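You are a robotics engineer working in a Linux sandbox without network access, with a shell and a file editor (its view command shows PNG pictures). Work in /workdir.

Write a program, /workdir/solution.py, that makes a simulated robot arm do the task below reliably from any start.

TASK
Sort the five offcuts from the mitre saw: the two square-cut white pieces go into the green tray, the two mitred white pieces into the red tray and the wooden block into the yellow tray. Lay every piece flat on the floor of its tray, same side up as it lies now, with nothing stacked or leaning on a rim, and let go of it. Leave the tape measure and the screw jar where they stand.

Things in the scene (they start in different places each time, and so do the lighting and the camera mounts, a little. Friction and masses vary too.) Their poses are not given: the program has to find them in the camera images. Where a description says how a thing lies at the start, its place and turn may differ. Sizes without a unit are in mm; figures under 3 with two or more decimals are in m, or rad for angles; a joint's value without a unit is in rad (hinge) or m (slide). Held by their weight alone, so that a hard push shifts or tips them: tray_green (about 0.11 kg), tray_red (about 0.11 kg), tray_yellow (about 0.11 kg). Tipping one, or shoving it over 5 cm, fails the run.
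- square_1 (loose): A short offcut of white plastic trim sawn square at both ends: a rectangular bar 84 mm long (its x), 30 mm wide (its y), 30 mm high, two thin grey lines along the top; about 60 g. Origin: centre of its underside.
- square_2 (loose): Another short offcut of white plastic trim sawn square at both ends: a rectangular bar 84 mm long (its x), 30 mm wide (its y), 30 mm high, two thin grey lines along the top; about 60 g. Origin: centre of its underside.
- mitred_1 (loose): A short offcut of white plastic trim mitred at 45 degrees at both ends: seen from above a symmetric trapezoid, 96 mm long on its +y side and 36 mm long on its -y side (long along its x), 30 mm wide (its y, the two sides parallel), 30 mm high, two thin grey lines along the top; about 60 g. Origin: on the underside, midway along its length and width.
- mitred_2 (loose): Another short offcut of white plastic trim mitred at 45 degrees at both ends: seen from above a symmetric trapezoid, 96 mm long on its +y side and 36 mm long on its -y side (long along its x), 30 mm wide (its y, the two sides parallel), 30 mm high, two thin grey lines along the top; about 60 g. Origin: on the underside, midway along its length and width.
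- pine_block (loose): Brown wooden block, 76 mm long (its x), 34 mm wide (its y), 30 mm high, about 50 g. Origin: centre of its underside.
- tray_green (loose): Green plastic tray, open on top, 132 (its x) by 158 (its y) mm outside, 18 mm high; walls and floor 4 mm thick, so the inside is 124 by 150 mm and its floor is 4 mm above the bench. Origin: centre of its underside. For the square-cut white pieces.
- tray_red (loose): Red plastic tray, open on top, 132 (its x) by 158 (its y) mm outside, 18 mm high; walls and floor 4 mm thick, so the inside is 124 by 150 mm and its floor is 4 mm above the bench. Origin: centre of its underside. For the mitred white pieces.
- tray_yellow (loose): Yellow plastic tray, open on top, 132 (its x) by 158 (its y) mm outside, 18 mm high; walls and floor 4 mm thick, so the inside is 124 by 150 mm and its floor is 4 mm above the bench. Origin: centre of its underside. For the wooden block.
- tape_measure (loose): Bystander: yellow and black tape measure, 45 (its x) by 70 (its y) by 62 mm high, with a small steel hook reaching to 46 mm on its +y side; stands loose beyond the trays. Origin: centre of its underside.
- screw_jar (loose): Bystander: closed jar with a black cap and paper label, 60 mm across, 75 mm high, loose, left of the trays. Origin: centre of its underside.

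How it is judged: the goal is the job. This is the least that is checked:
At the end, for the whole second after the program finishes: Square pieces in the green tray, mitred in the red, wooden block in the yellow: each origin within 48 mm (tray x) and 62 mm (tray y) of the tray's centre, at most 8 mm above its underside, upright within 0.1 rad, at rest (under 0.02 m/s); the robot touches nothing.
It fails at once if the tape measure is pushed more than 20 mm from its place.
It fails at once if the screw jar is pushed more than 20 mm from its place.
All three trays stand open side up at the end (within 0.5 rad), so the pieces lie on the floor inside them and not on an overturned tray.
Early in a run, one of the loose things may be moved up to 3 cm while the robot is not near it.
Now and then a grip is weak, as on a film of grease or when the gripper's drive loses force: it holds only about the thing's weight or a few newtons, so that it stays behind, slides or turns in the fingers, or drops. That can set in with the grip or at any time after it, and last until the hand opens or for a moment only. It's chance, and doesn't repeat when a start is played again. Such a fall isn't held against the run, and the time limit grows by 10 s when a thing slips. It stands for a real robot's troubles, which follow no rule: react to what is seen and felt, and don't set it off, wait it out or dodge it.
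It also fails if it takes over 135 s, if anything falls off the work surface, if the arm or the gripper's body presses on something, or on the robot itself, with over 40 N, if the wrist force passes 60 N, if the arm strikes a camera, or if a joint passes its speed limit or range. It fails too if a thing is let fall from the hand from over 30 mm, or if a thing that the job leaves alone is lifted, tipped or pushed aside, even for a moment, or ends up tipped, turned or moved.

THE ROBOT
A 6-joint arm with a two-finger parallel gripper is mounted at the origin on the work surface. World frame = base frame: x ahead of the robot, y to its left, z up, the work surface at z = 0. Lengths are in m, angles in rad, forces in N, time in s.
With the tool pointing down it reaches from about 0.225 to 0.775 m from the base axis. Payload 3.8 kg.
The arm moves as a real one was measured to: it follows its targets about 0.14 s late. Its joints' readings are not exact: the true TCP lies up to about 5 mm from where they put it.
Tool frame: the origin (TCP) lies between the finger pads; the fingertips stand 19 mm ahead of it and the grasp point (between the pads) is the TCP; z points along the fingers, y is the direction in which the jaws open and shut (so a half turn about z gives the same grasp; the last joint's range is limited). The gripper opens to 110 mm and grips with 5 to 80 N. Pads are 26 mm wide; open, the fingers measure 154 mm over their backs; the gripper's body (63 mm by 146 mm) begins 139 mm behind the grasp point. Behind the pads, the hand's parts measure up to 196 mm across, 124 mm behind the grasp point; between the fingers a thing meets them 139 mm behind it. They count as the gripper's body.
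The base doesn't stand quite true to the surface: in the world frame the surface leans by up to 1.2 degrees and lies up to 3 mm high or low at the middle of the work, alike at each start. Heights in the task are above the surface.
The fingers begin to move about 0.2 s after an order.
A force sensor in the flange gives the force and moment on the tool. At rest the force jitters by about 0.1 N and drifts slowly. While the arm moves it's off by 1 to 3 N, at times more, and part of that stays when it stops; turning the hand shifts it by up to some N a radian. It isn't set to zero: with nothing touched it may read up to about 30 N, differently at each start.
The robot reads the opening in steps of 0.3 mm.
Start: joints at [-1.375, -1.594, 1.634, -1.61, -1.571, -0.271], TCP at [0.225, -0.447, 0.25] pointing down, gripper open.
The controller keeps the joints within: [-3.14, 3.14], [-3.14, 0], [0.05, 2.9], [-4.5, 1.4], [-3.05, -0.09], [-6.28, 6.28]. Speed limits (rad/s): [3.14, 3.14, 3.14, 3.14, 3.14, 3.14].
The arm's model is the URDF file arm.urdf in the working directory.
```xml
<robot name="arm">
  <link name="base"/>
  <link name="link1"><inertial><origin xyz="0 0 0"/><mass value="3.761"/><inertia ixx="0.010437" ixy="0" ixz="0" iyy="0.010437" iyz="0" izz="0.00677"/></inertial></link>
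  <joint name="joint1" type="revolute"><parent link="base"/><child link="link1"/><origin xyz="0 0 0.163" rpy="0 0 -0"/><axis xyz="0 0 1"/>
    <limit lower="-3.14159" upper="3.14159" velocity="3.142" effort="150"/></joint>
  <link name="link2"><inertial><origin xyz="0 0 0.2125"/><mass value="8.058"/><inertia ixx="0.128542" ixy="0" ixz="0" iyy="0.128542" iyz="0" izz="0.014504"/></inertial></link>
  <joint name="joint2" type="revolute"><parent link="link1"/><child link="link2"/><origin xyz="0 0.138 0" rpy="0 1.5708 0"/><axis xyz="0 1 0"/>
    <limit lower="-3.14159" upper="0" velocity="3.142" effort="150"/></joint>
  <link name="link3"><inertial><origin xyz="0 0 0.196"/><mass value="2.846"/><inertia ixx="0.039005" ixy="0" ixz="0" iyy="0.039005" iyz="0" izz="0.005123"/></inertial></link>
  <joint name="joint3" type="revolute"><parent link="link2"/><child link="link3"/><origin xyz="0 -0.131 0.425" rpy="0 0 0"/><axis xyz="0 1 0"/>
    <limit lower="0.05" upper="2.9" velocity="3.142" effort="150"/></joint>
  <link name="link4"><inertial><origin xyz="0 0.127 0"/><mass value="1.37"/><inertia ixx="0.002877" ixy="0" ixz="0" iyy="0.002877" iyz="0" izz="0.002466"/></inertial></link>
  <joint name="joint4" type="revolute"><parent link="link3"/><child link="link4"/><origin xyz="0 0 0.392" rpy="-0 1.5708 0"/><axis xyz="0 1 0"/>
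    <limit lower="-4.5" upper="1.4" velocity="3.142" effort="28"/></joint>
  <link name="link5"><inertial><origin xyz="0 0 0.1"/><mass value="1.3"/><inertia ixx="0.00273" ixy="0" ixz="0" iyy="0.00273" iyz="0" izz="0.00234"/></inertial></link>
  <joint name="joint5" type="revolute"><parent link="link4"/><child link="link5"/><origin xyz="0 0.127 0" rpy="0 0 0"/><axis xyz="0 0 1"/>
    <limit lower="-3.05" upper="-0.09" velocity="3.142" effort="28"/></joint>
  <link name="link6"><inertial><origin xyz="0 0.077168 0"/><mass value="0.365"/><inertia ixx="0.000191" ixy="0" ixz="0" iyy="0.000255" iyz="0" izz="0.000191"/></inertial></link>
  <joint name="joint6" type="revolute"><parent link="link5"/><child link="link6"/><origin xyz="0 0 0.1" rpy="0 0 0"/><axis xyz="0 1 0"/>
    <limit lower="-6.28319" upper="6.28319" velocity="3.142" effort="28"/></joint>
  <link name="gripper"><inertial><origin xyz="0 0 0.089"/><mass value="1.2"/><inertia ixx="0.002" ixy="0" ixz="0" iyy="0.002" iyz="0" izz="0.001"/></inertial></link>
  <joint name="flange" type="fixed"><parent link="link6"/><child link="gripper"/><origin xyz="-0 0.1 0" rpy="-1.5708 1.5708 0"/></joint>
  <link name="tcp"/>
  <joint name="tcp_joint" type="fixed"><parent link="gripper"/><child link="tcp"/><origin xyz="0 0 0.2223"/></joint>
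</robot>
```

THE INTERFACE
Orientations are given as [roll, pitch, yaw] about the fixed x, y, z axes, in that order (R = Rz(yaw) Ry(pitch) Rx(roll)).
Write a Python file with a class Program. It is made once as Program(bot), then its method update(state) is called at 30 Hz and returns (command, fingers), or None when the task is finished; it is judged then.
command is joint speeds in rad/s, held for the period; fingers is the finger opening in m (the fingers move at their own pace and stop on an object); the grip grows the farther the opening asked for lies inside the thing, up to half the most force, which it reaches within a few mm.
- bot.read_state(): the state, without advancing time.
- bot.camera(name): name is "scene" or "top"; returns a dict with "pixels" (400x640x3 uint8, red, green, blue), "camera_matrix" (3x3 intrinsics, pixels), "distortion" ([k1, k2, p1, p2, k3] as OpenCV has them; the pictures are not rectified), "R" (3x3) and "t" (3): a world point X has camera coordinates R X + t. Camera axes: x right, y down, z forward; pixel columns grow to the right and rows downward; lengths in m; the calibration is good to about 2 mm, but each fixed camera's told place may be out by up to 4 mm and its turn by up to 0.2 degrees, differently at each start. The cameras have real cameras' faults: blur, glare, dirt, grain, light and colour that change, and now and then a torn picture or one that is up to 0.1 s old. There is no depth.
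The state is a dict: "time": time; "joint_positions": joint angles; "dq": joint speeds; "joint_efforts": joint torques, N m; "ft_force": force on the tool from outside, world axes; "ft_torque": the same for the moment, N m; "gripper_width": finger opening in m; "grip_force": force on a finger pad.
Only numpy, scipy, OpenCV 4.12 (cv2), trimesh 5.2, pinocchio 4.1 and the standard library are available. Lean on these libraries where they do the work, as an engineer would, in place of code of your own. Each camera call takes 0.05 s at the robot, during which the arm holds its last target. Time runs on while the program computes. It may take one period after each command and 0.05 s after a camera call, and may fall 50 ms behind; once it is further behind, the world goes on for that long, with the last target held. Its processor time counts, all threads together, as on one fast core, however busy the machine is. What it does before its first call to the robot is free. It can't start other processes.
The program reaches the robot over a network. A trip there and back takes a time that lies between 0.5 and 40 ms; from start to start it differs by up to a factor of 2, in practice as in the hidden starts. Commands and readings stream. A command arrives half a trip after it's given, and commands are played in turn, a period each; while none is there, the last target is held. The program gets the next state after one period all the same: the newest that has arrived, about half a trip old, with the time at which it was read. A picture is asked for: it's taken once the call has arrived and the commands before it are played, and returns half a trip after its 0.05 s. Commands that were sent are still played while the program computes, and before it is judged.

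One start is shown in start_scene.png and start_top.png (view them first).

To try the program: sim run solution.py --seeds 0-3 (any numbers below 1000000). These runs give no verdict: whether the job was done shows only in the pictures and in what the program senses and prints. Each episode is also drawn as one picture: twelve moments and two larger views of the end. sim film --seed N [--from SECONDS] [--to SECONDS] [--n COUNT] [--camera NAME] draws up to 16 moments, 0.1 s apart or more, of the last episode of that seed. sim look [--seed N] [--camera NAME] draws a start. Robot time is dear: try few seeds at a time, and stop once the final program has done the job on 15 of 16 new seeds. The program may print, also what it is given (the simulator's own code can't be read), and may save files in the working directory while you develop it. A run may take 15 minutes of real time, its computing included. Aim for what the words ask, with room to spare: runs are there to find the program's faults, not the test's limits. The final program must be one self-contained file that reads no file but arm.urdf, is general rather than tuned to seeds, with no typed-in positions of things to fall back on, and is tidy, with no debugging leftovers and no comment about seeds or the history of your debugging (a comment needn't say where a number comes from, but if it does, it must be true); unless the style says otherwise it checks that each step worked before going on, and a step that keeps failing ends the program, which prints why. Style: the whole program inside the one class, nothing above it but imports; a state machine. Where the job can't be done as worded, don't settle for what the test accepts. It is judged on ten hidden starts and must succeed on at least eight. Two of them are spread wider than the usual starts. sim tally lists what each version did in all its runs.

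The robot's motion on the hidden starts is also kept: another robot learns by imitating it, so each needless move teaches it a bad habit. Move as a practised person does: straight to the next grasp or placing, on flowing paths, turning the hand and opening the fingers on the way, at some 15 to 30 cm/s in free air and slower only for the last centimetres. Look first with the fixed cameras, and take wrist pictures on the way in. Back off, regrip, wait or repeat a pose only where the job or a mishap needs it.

View /workdir/start_scene.png

View /workdir/start_top.png

```bash
cd /workdir; ls -la; sim --help; sim run --help; sim look --help; sim film --help; nproc; python3 -V
```

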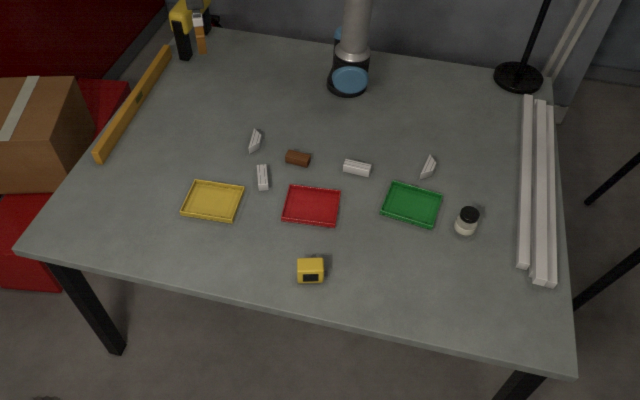

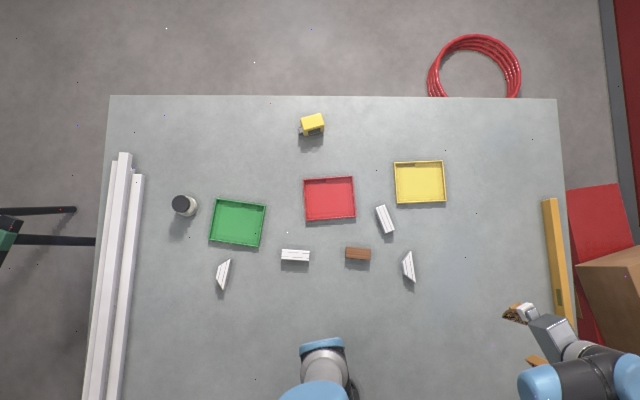

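```text
total 600
drwxr-xr-x  3 agent agent   4096 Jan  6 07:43 .
drwxr-xr-x 23 root  root    4096 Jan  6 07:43 ..
-rw-r--r--  1 agent agent   2853 Jan  1  1970 arm.urdf
drwxr-xr-x  2 agent agent   4096 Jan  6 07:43 pics
-rw-r--r--  1 agent agent 309458 Jan  1  1970 start_scene.png
-rw-r--r--  1 agent agent 286301 Jan  1  1970 start_top.png
usage: sim [-h] {run,look,film,tally} ...

positional arguments:
  {run,look,film,tally}

options:
  -h, --help            show this help message and exit
usage: sim run [-h] [--seeds SEEDS] [--film] program

positional arguments:
  program

options:
  -h, --help     show this help message and exit
  --seeds SEEDS
  --film
usage: sim look [-h] [--seed SEED] [--camera CAMERA]

options:
  -h, --help       show this help message and exit
  --seed SEED
  --camera CAMERA
usage: sim film [-h] [--seed SEED] [--from START] [--to STOP] [--n N]
                [--camera CAMERA]

options:
  -h, --help       show this help message and exit
  --seed SEED
  --from START
  --to STOP
  --n N
  --camera CAMERA
4
Python 3.13.15
```

```bash
cd /workdir; ls pics; for s in 1 2 3 4 5 6; do sim look --seed $s --camera top; done; sim look --seed 1 --camera scene; ls pics; sim tally
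```

```text
picture: /workdir/pics/look_1.png
picture: /workdir/pics/look_2.png
picture: /workdir/pics/look_3.png
picture: /workdir/pics/look_4.png
picture: /workdir/pics/look_5.png
picture: /workdir/pics/look_6.png
picture: /workdir/pics/look_7.png
look_1.png
look_2.png
look_3.png
look_4.png
look_5.png
look_6.png
look_7.png
no runs yet
```

```bash
cd /workdir; mkdir -p data; cat > probe.py <<'E'
import numpy as np, pickle, time, os
class Program:
    def __init__(s,bot):
        s.bot=bot; s.n=0; s.d=[]
    def update(s,st):
        s.n+=1
        if s.n<=3:
            for c in("top","scene"):
                s.d.append((c,s.bot.camera(c),st))
            return np.zeros(6),0.11
        k=len(os.listdir('data'))
        pickle.dump(s.d,open(f'data/p{os.getpid()}_{time.time_ns()}.pkl','wb'))
        print(st)
        for c,f,_ in s.d[:2]: print(c,{k:v for k,v in f.items() if k!='pixels'})
        return None
E
sim run probe.py --seeds 0-1; ls data pics
python3 -c "
import cv2,numpy as np
im=[cv2.imread(f'pics/look_{i}.png') for i in range(1,7)]
print(im[0].shape)
cv2.imwrite('m.png',np.vstack([np.hstack(im[i:i+2]) for i in (0,2,4)]))"
```

View /workdir/m.png

```text
seed 0: ran (1.71 s)
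  peaks (forces smoothed over 0.04 s; joint_speed as a share of its limit): {'wrist_N': 0.02, 'joint_speed': 0.0}
  printed:
    {'time': 0.4083, 'joint_positions': array([-1.375296, -1.594296,  1.633824, -1.610292, -1.5708  , -0.271284]), 'dq': array([-4.69624076e-04, -4.45864291e-04, -7.79269119e-04, -7.94660195e-05,
            1.38824378e-03, -3.15481829e-03]), 'joint_efforts': array([-2.00673887e-01, -2.35880480e+01, -2.45714804e+01, -2.81304383e+00,
           -1.18965859e-02, -1.65308366e-03]), 'ft_force': array([  7.33446997,  14.44485674, -24.45947332]), 'ft_torque': array([ 0.54112994, -0.49397465, -0.12543324]), 'grip_force': 0.0, 'gripper_width': 0.10996199999999999}
    top {'camera_matrix': array([[391.97,   0.  , 324.31],
           [  0.  , 391.51, 203.04],
           [  0.  ,   0.  ,   1.  ]]), 'distortion': array([-5.293e-02,  5.821e-02,  7.000e-05,  2.400e-04, -1.911e-02]), 'R': array([[-0.00586786, -0.99997325, -0.00436676],
           [-0.98198775,  0.00658691, -0.18882973],
           [ 0.18885344,  0.00318008, -0.98200013]]), 't': array([0.03025883, 0.59887329, 1.09651612])}
    scene {'camera_matrix': array([[509.07777778,   0.        , 317.71111111],
           [  0.        , 508.93333333, 201.65555556],
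           [  0.        ,   0.        ,   1.        ]]), 'distortion': array([0., 0., 0., 0., 0.]), 'R': array([[-0.22420251,  0.9744864 ,  0.01046423],
           [ 0.74811997,  0.1789832 , -0.63896911],
           [-0.62453963, -0.13542998, -0.76916121]]), 't': array([ 0.08914799, -0.43077069,  1.90255426])}
seed 1: ran (1.71 s)
  peaks (forces smoothed over 0.04 s; joint_speed as a share of its limit): {'wrist_N': 0.02, 'joint_speed': 0.0}
  printed:
    {'time': 0.4083, 'joint_positions': array([-1.37532 , -1.59432 ,  1.6338  , -1.610292, -1.570788, -0.271284]), 'dq': array([ 6.35182882e-04, -4.00589026e-04,  9.84536180e-05, -2.70466152e-04,
            1.86563985e-03, -8.04402928e-04]), 'joint_efforts': array([-2.11144589e-01, -2.35830224e+01, -2.45735629e+01, -2.81681655e+00,
           -1.71186136e-02, -9.41555417e-03]), 'ft_force': array([  2.16930321, -14.00662939,  -6.21169678]), 'ft_torque': array([-0.17537044, -0.02472237,  0.00959586]), 'grip_force': 0.0, 'gripper_width': 0.10996199999999999}
    top {'camera_matrix': array([[391.97,   0.  , 324.31],
           [  0.  , 391.51, 203.04],
           [  0.  ,   0.  ,   1.  ]]), 'distortion': array([-5.293e-02,  5.821e-02,  7.000e-05,  2.400e-04, -1.911e-02]), 'R': array([[-0.01986018, -0.99975631, -0.0096386 ],
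           [-0.98028711,  0.02136709, -0.19641954],
           [ 0.19657763,  0.00554766, -0.98047257]]), 't': array([0.05145585, 0.59633694, 1.11682388])}
    scene {'camera_matrix': array([[509.07777778,   0.        , 317.71111111],
           [  0.        , 508.93333333, 201.65555556],
           [  0.        ,   0.        ,   1.        ]]), 'distortion': array([0., 0., 0., 0., 0.]), 'R': array([[-0.19449814,  0.98083671,  0.01139371],
           [ 0.7464738 ,  0.15553993, -0.64698083],
           [-0.63635472, -0.11733147, -0.76242114]]), 't': array([ 0.06318619, -0.43475872,  1.87901992])}
seed 0 drawn, picture: /workdir/pics/film_2_0.png
seed 1 drawn, picture: /workdir/pics/film_2_1.png
2 run
data:
p1311_1799221537558404368.pkl
p1312_1799221536695024149.pkl

pics:
film_2_0.png
film_2_1.png
look_1.png
look_2.png
look_3.png
look_4.png
look_5.png
look_6.png
look_7.png
(400, 640, 3)
```

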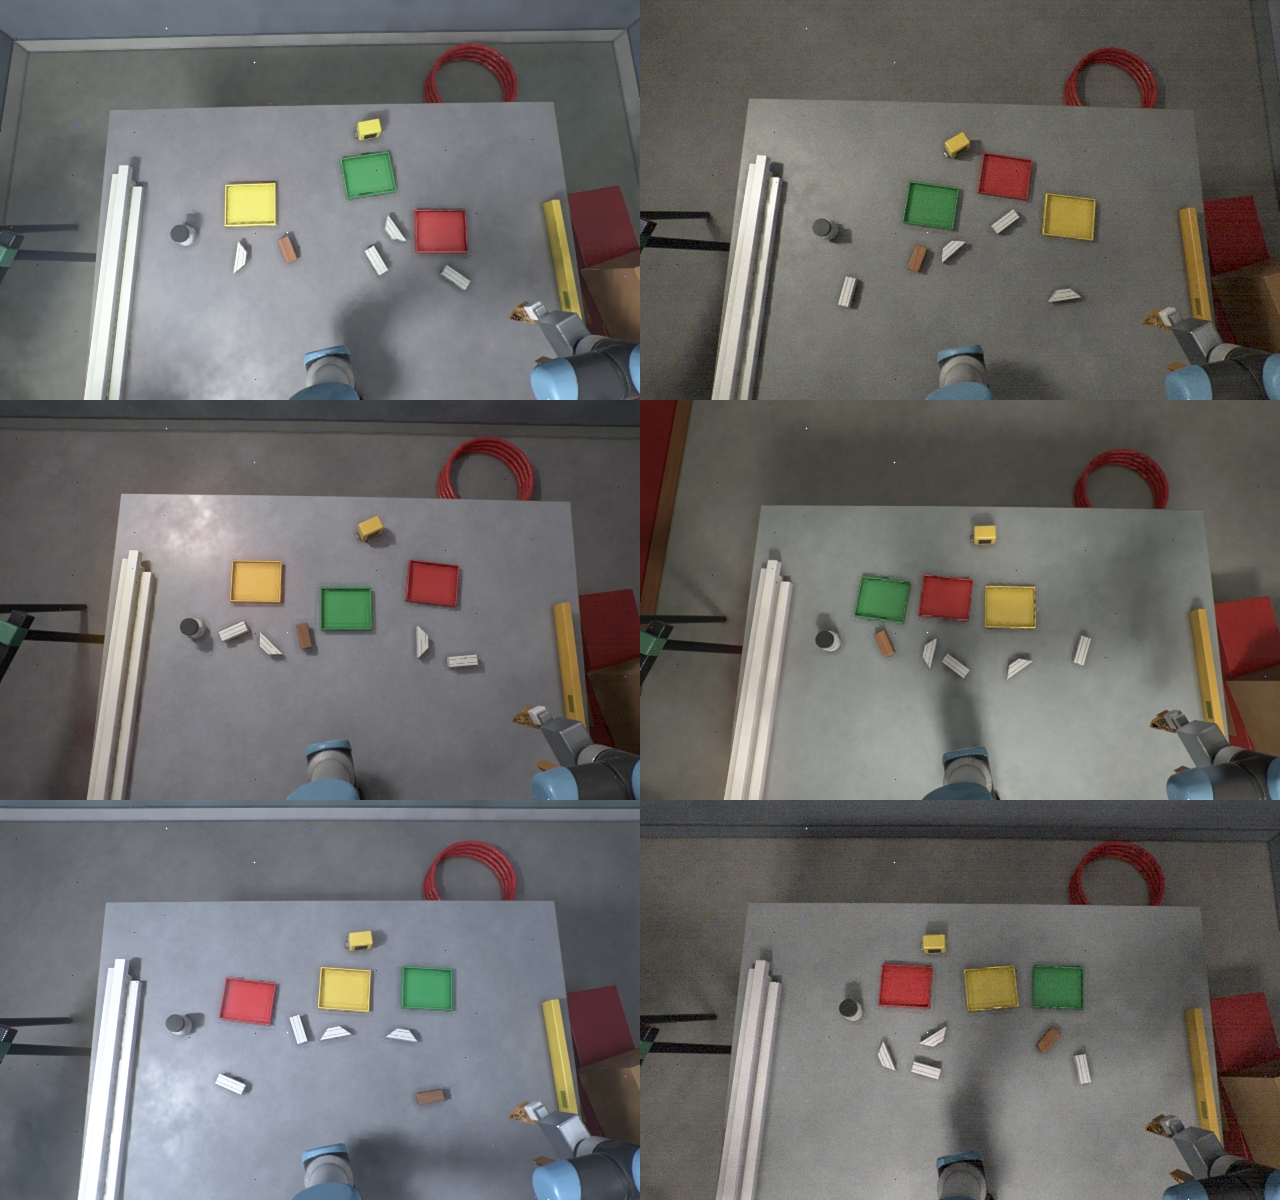

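```bash
cd /workdir; cat > probe.py <<'E'
import numpy as np, pickle, time, os
class Program:
    def __init__(s,bot):
        s.bot=bot
    def update(s,st):
        d=[(c,s.bot.camera(c),st) for c in ("top","scene","top","scene")]
        fn=f'data/p{os.getpid()}_{time.time_ns()}.pkl'
        pickle.dump(d,open(fn,'wb')); print(fn)
        return None
E
mv data/p1311* data/s0.pkl; mv data/p1312* data/s1.pkl
sim run probe.py --seeds 2-15 > o.txt; python3 - <<'E'
import re,os
t=open('o.txt').read()
for s,f in re.findall(r'seed (\d+): ran.*?(data/p\S+pkl)',t,re.S): os.rename(f,f'data/s{s}.pkl')
E
ls data; head -5 o.txt
cat > zoom.py <<'E'
import pickle,cv2,numpy as np
rows=[]
for s in (0,3,6):
    d=pickle.load(open(f'data/s{s}.pkl','rb'))
    rows.append(np.hstack([cv2.resize(d[0][1]['pixels'][140:310,160:490,::-1],None,fx=3,fy=3,interpolation=cv2.INTER_CUBIC),cv2.resize(d[1][1]['pixels'][100:270,160:490,::-1],None,fx=3,fy=3,interpolation=cv2.INTER_CUBIC)]))
cv2.imwrite('m.png',np.vstack(rows))
E
python3 zoom.py
```

View /workdir/m.png

```text
s0.pkl
s1.pkl
s10.pkl
s11.pkl
s12.pkl
s13.pkl
s14.pkl
s15.pkl
s2.pkl
s3.pkl
s4.pkl
s5.pkl
s6.pkl
s7.pkl
s8.pkl
s9.pkl
seed 2: ran (1.51 s)
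  peaks (forces smoothed over 0.04 s; joint_speed as a share of its limit): {'wrist_N': 0.03, 'joint_speed': 0.0}
  printed:
    data/p3160_1799221553305663369.pkl
seed 3: ran (1.51 s)
```

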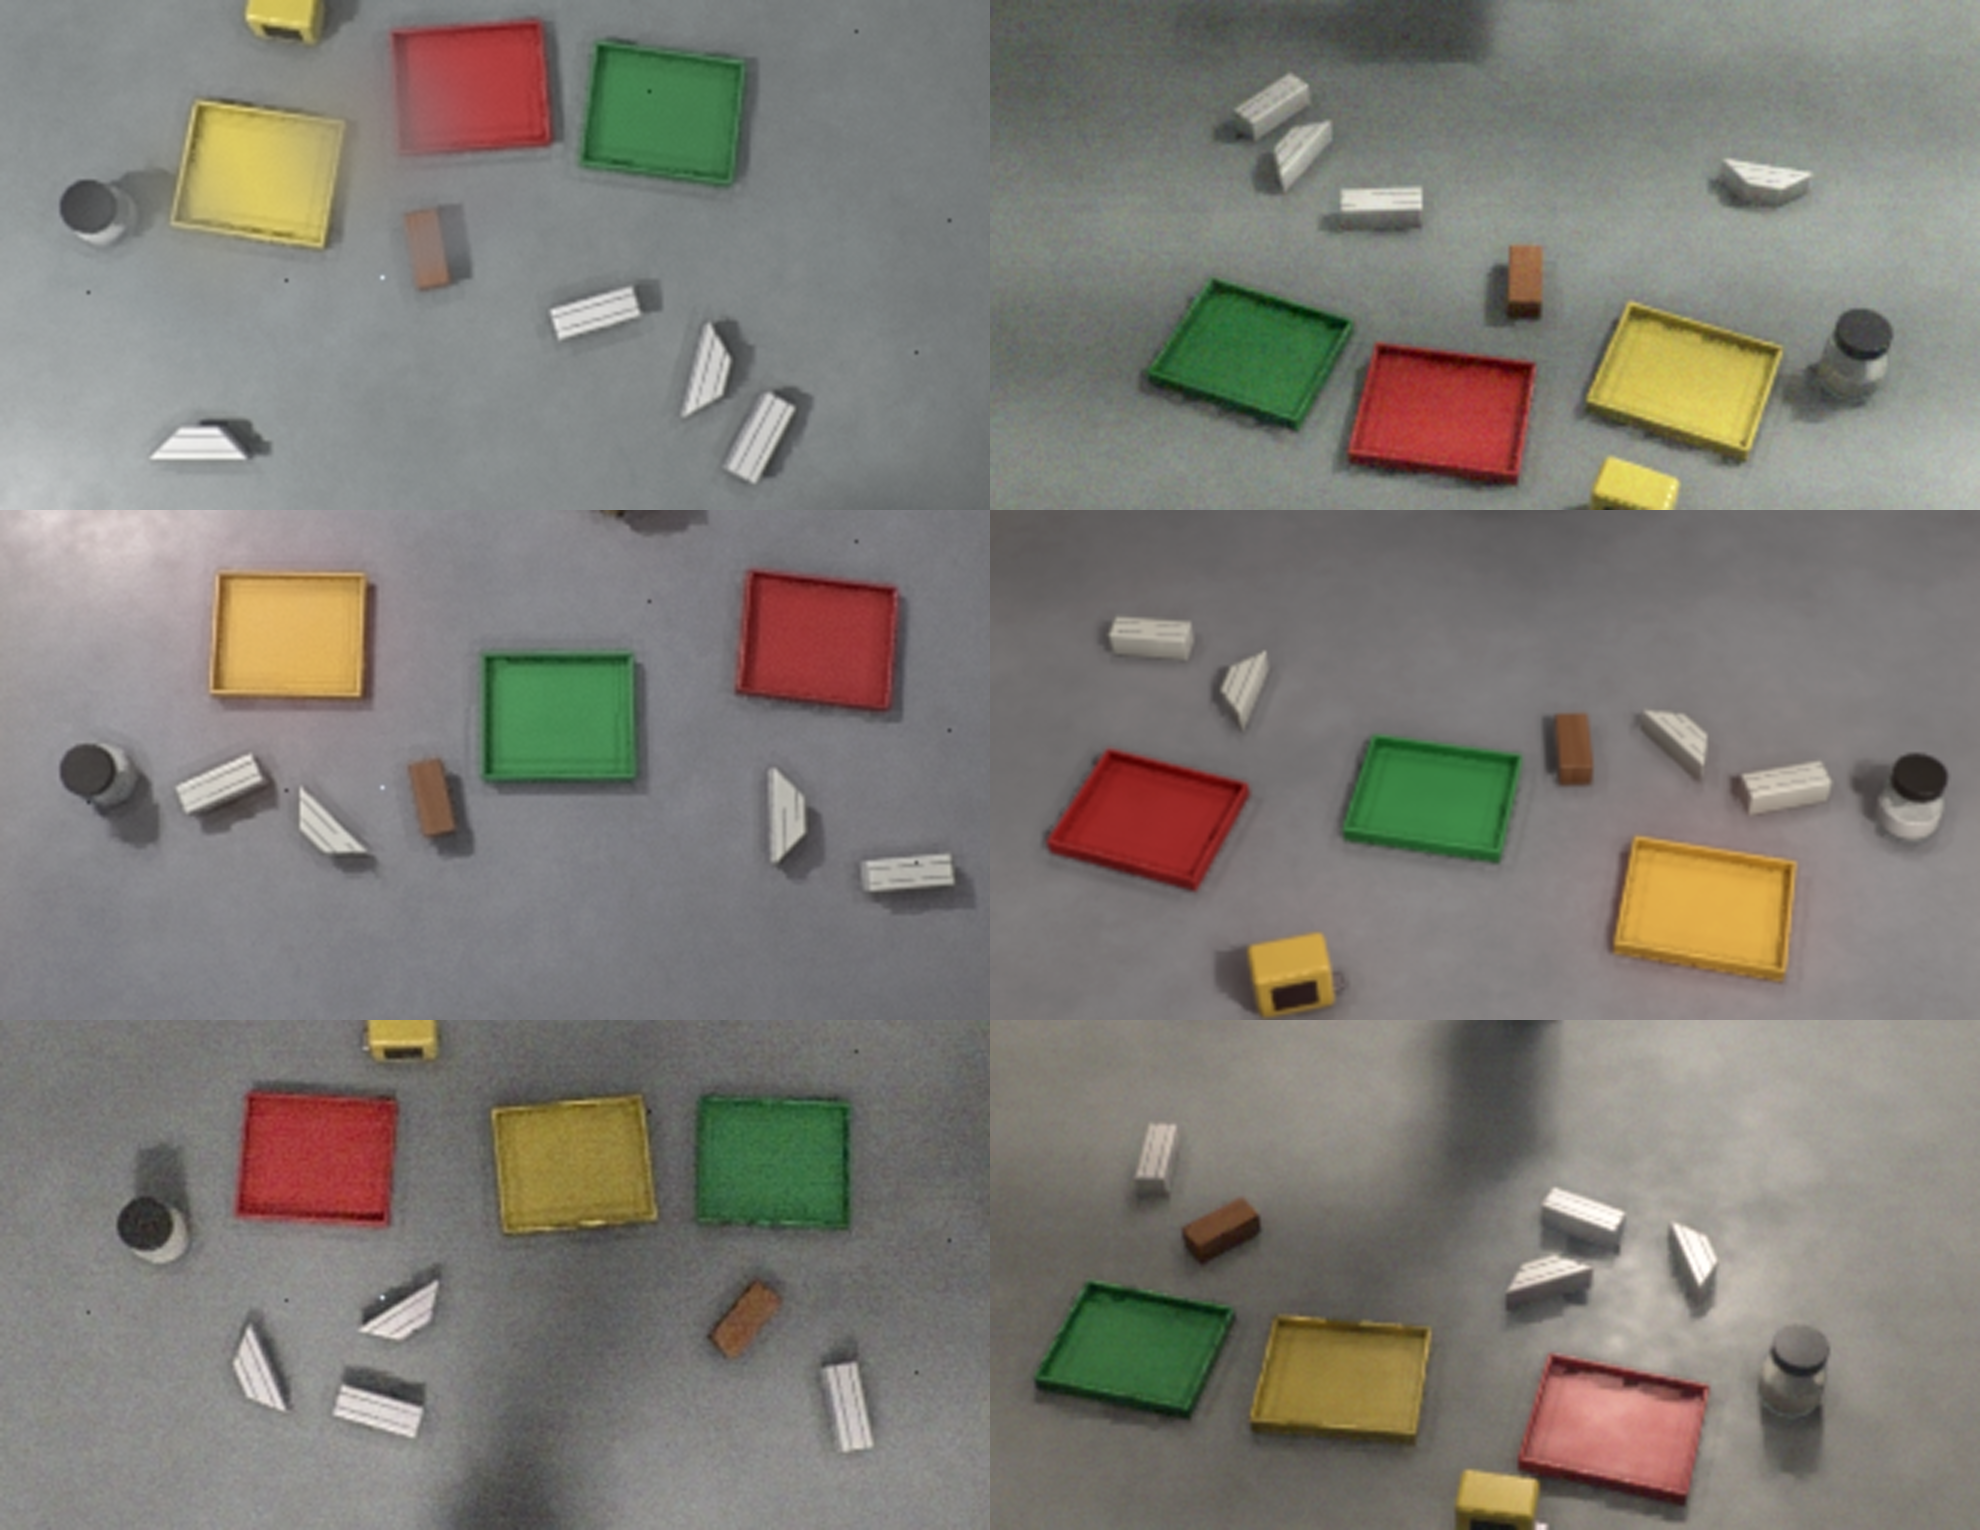

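```bash
cd /workdir; cat > ortho.py <<'E'
import pickle,cv2,numpy as np,sys
def ortho(f,z,res=0.002):
    xs=np.arange(0.85,0.15,-res); ys=np.arange(0.55,-0.55,-res)
    X,Y=np.meshgrid(xs,ys,indexing='ij')
    P=np.stack([X,Y,np.full_like(X,z)],-1).reshape(-1,3)
    uv=cv2.projectPoints(P,cv2.Rodrigues(f['R'])[0],f['t'],f['camera_matrix'],f['distortion'])[0].reshape(*X.shape,2).astype(np.float32)
    return cv2.remap(f['pixels'],uv,None,cv2.INTER_LINEAR)[...,::-1]
if __name__=='__main__':
  for c,n in((0,'m'),(1,'m2')):
    im=[ortho(pickle.load(open(f'data/s{s}.pkl','rb'))[c][1],0.03) for s in range(16)]
    cv2.imwrite(n+'.png',np.vstack([np.hstack(im[i:i+4]) for i in range(0,16,4)]))
E
python3 ortho.py
```

View /workdir/m.png

View /workdir/m2.png

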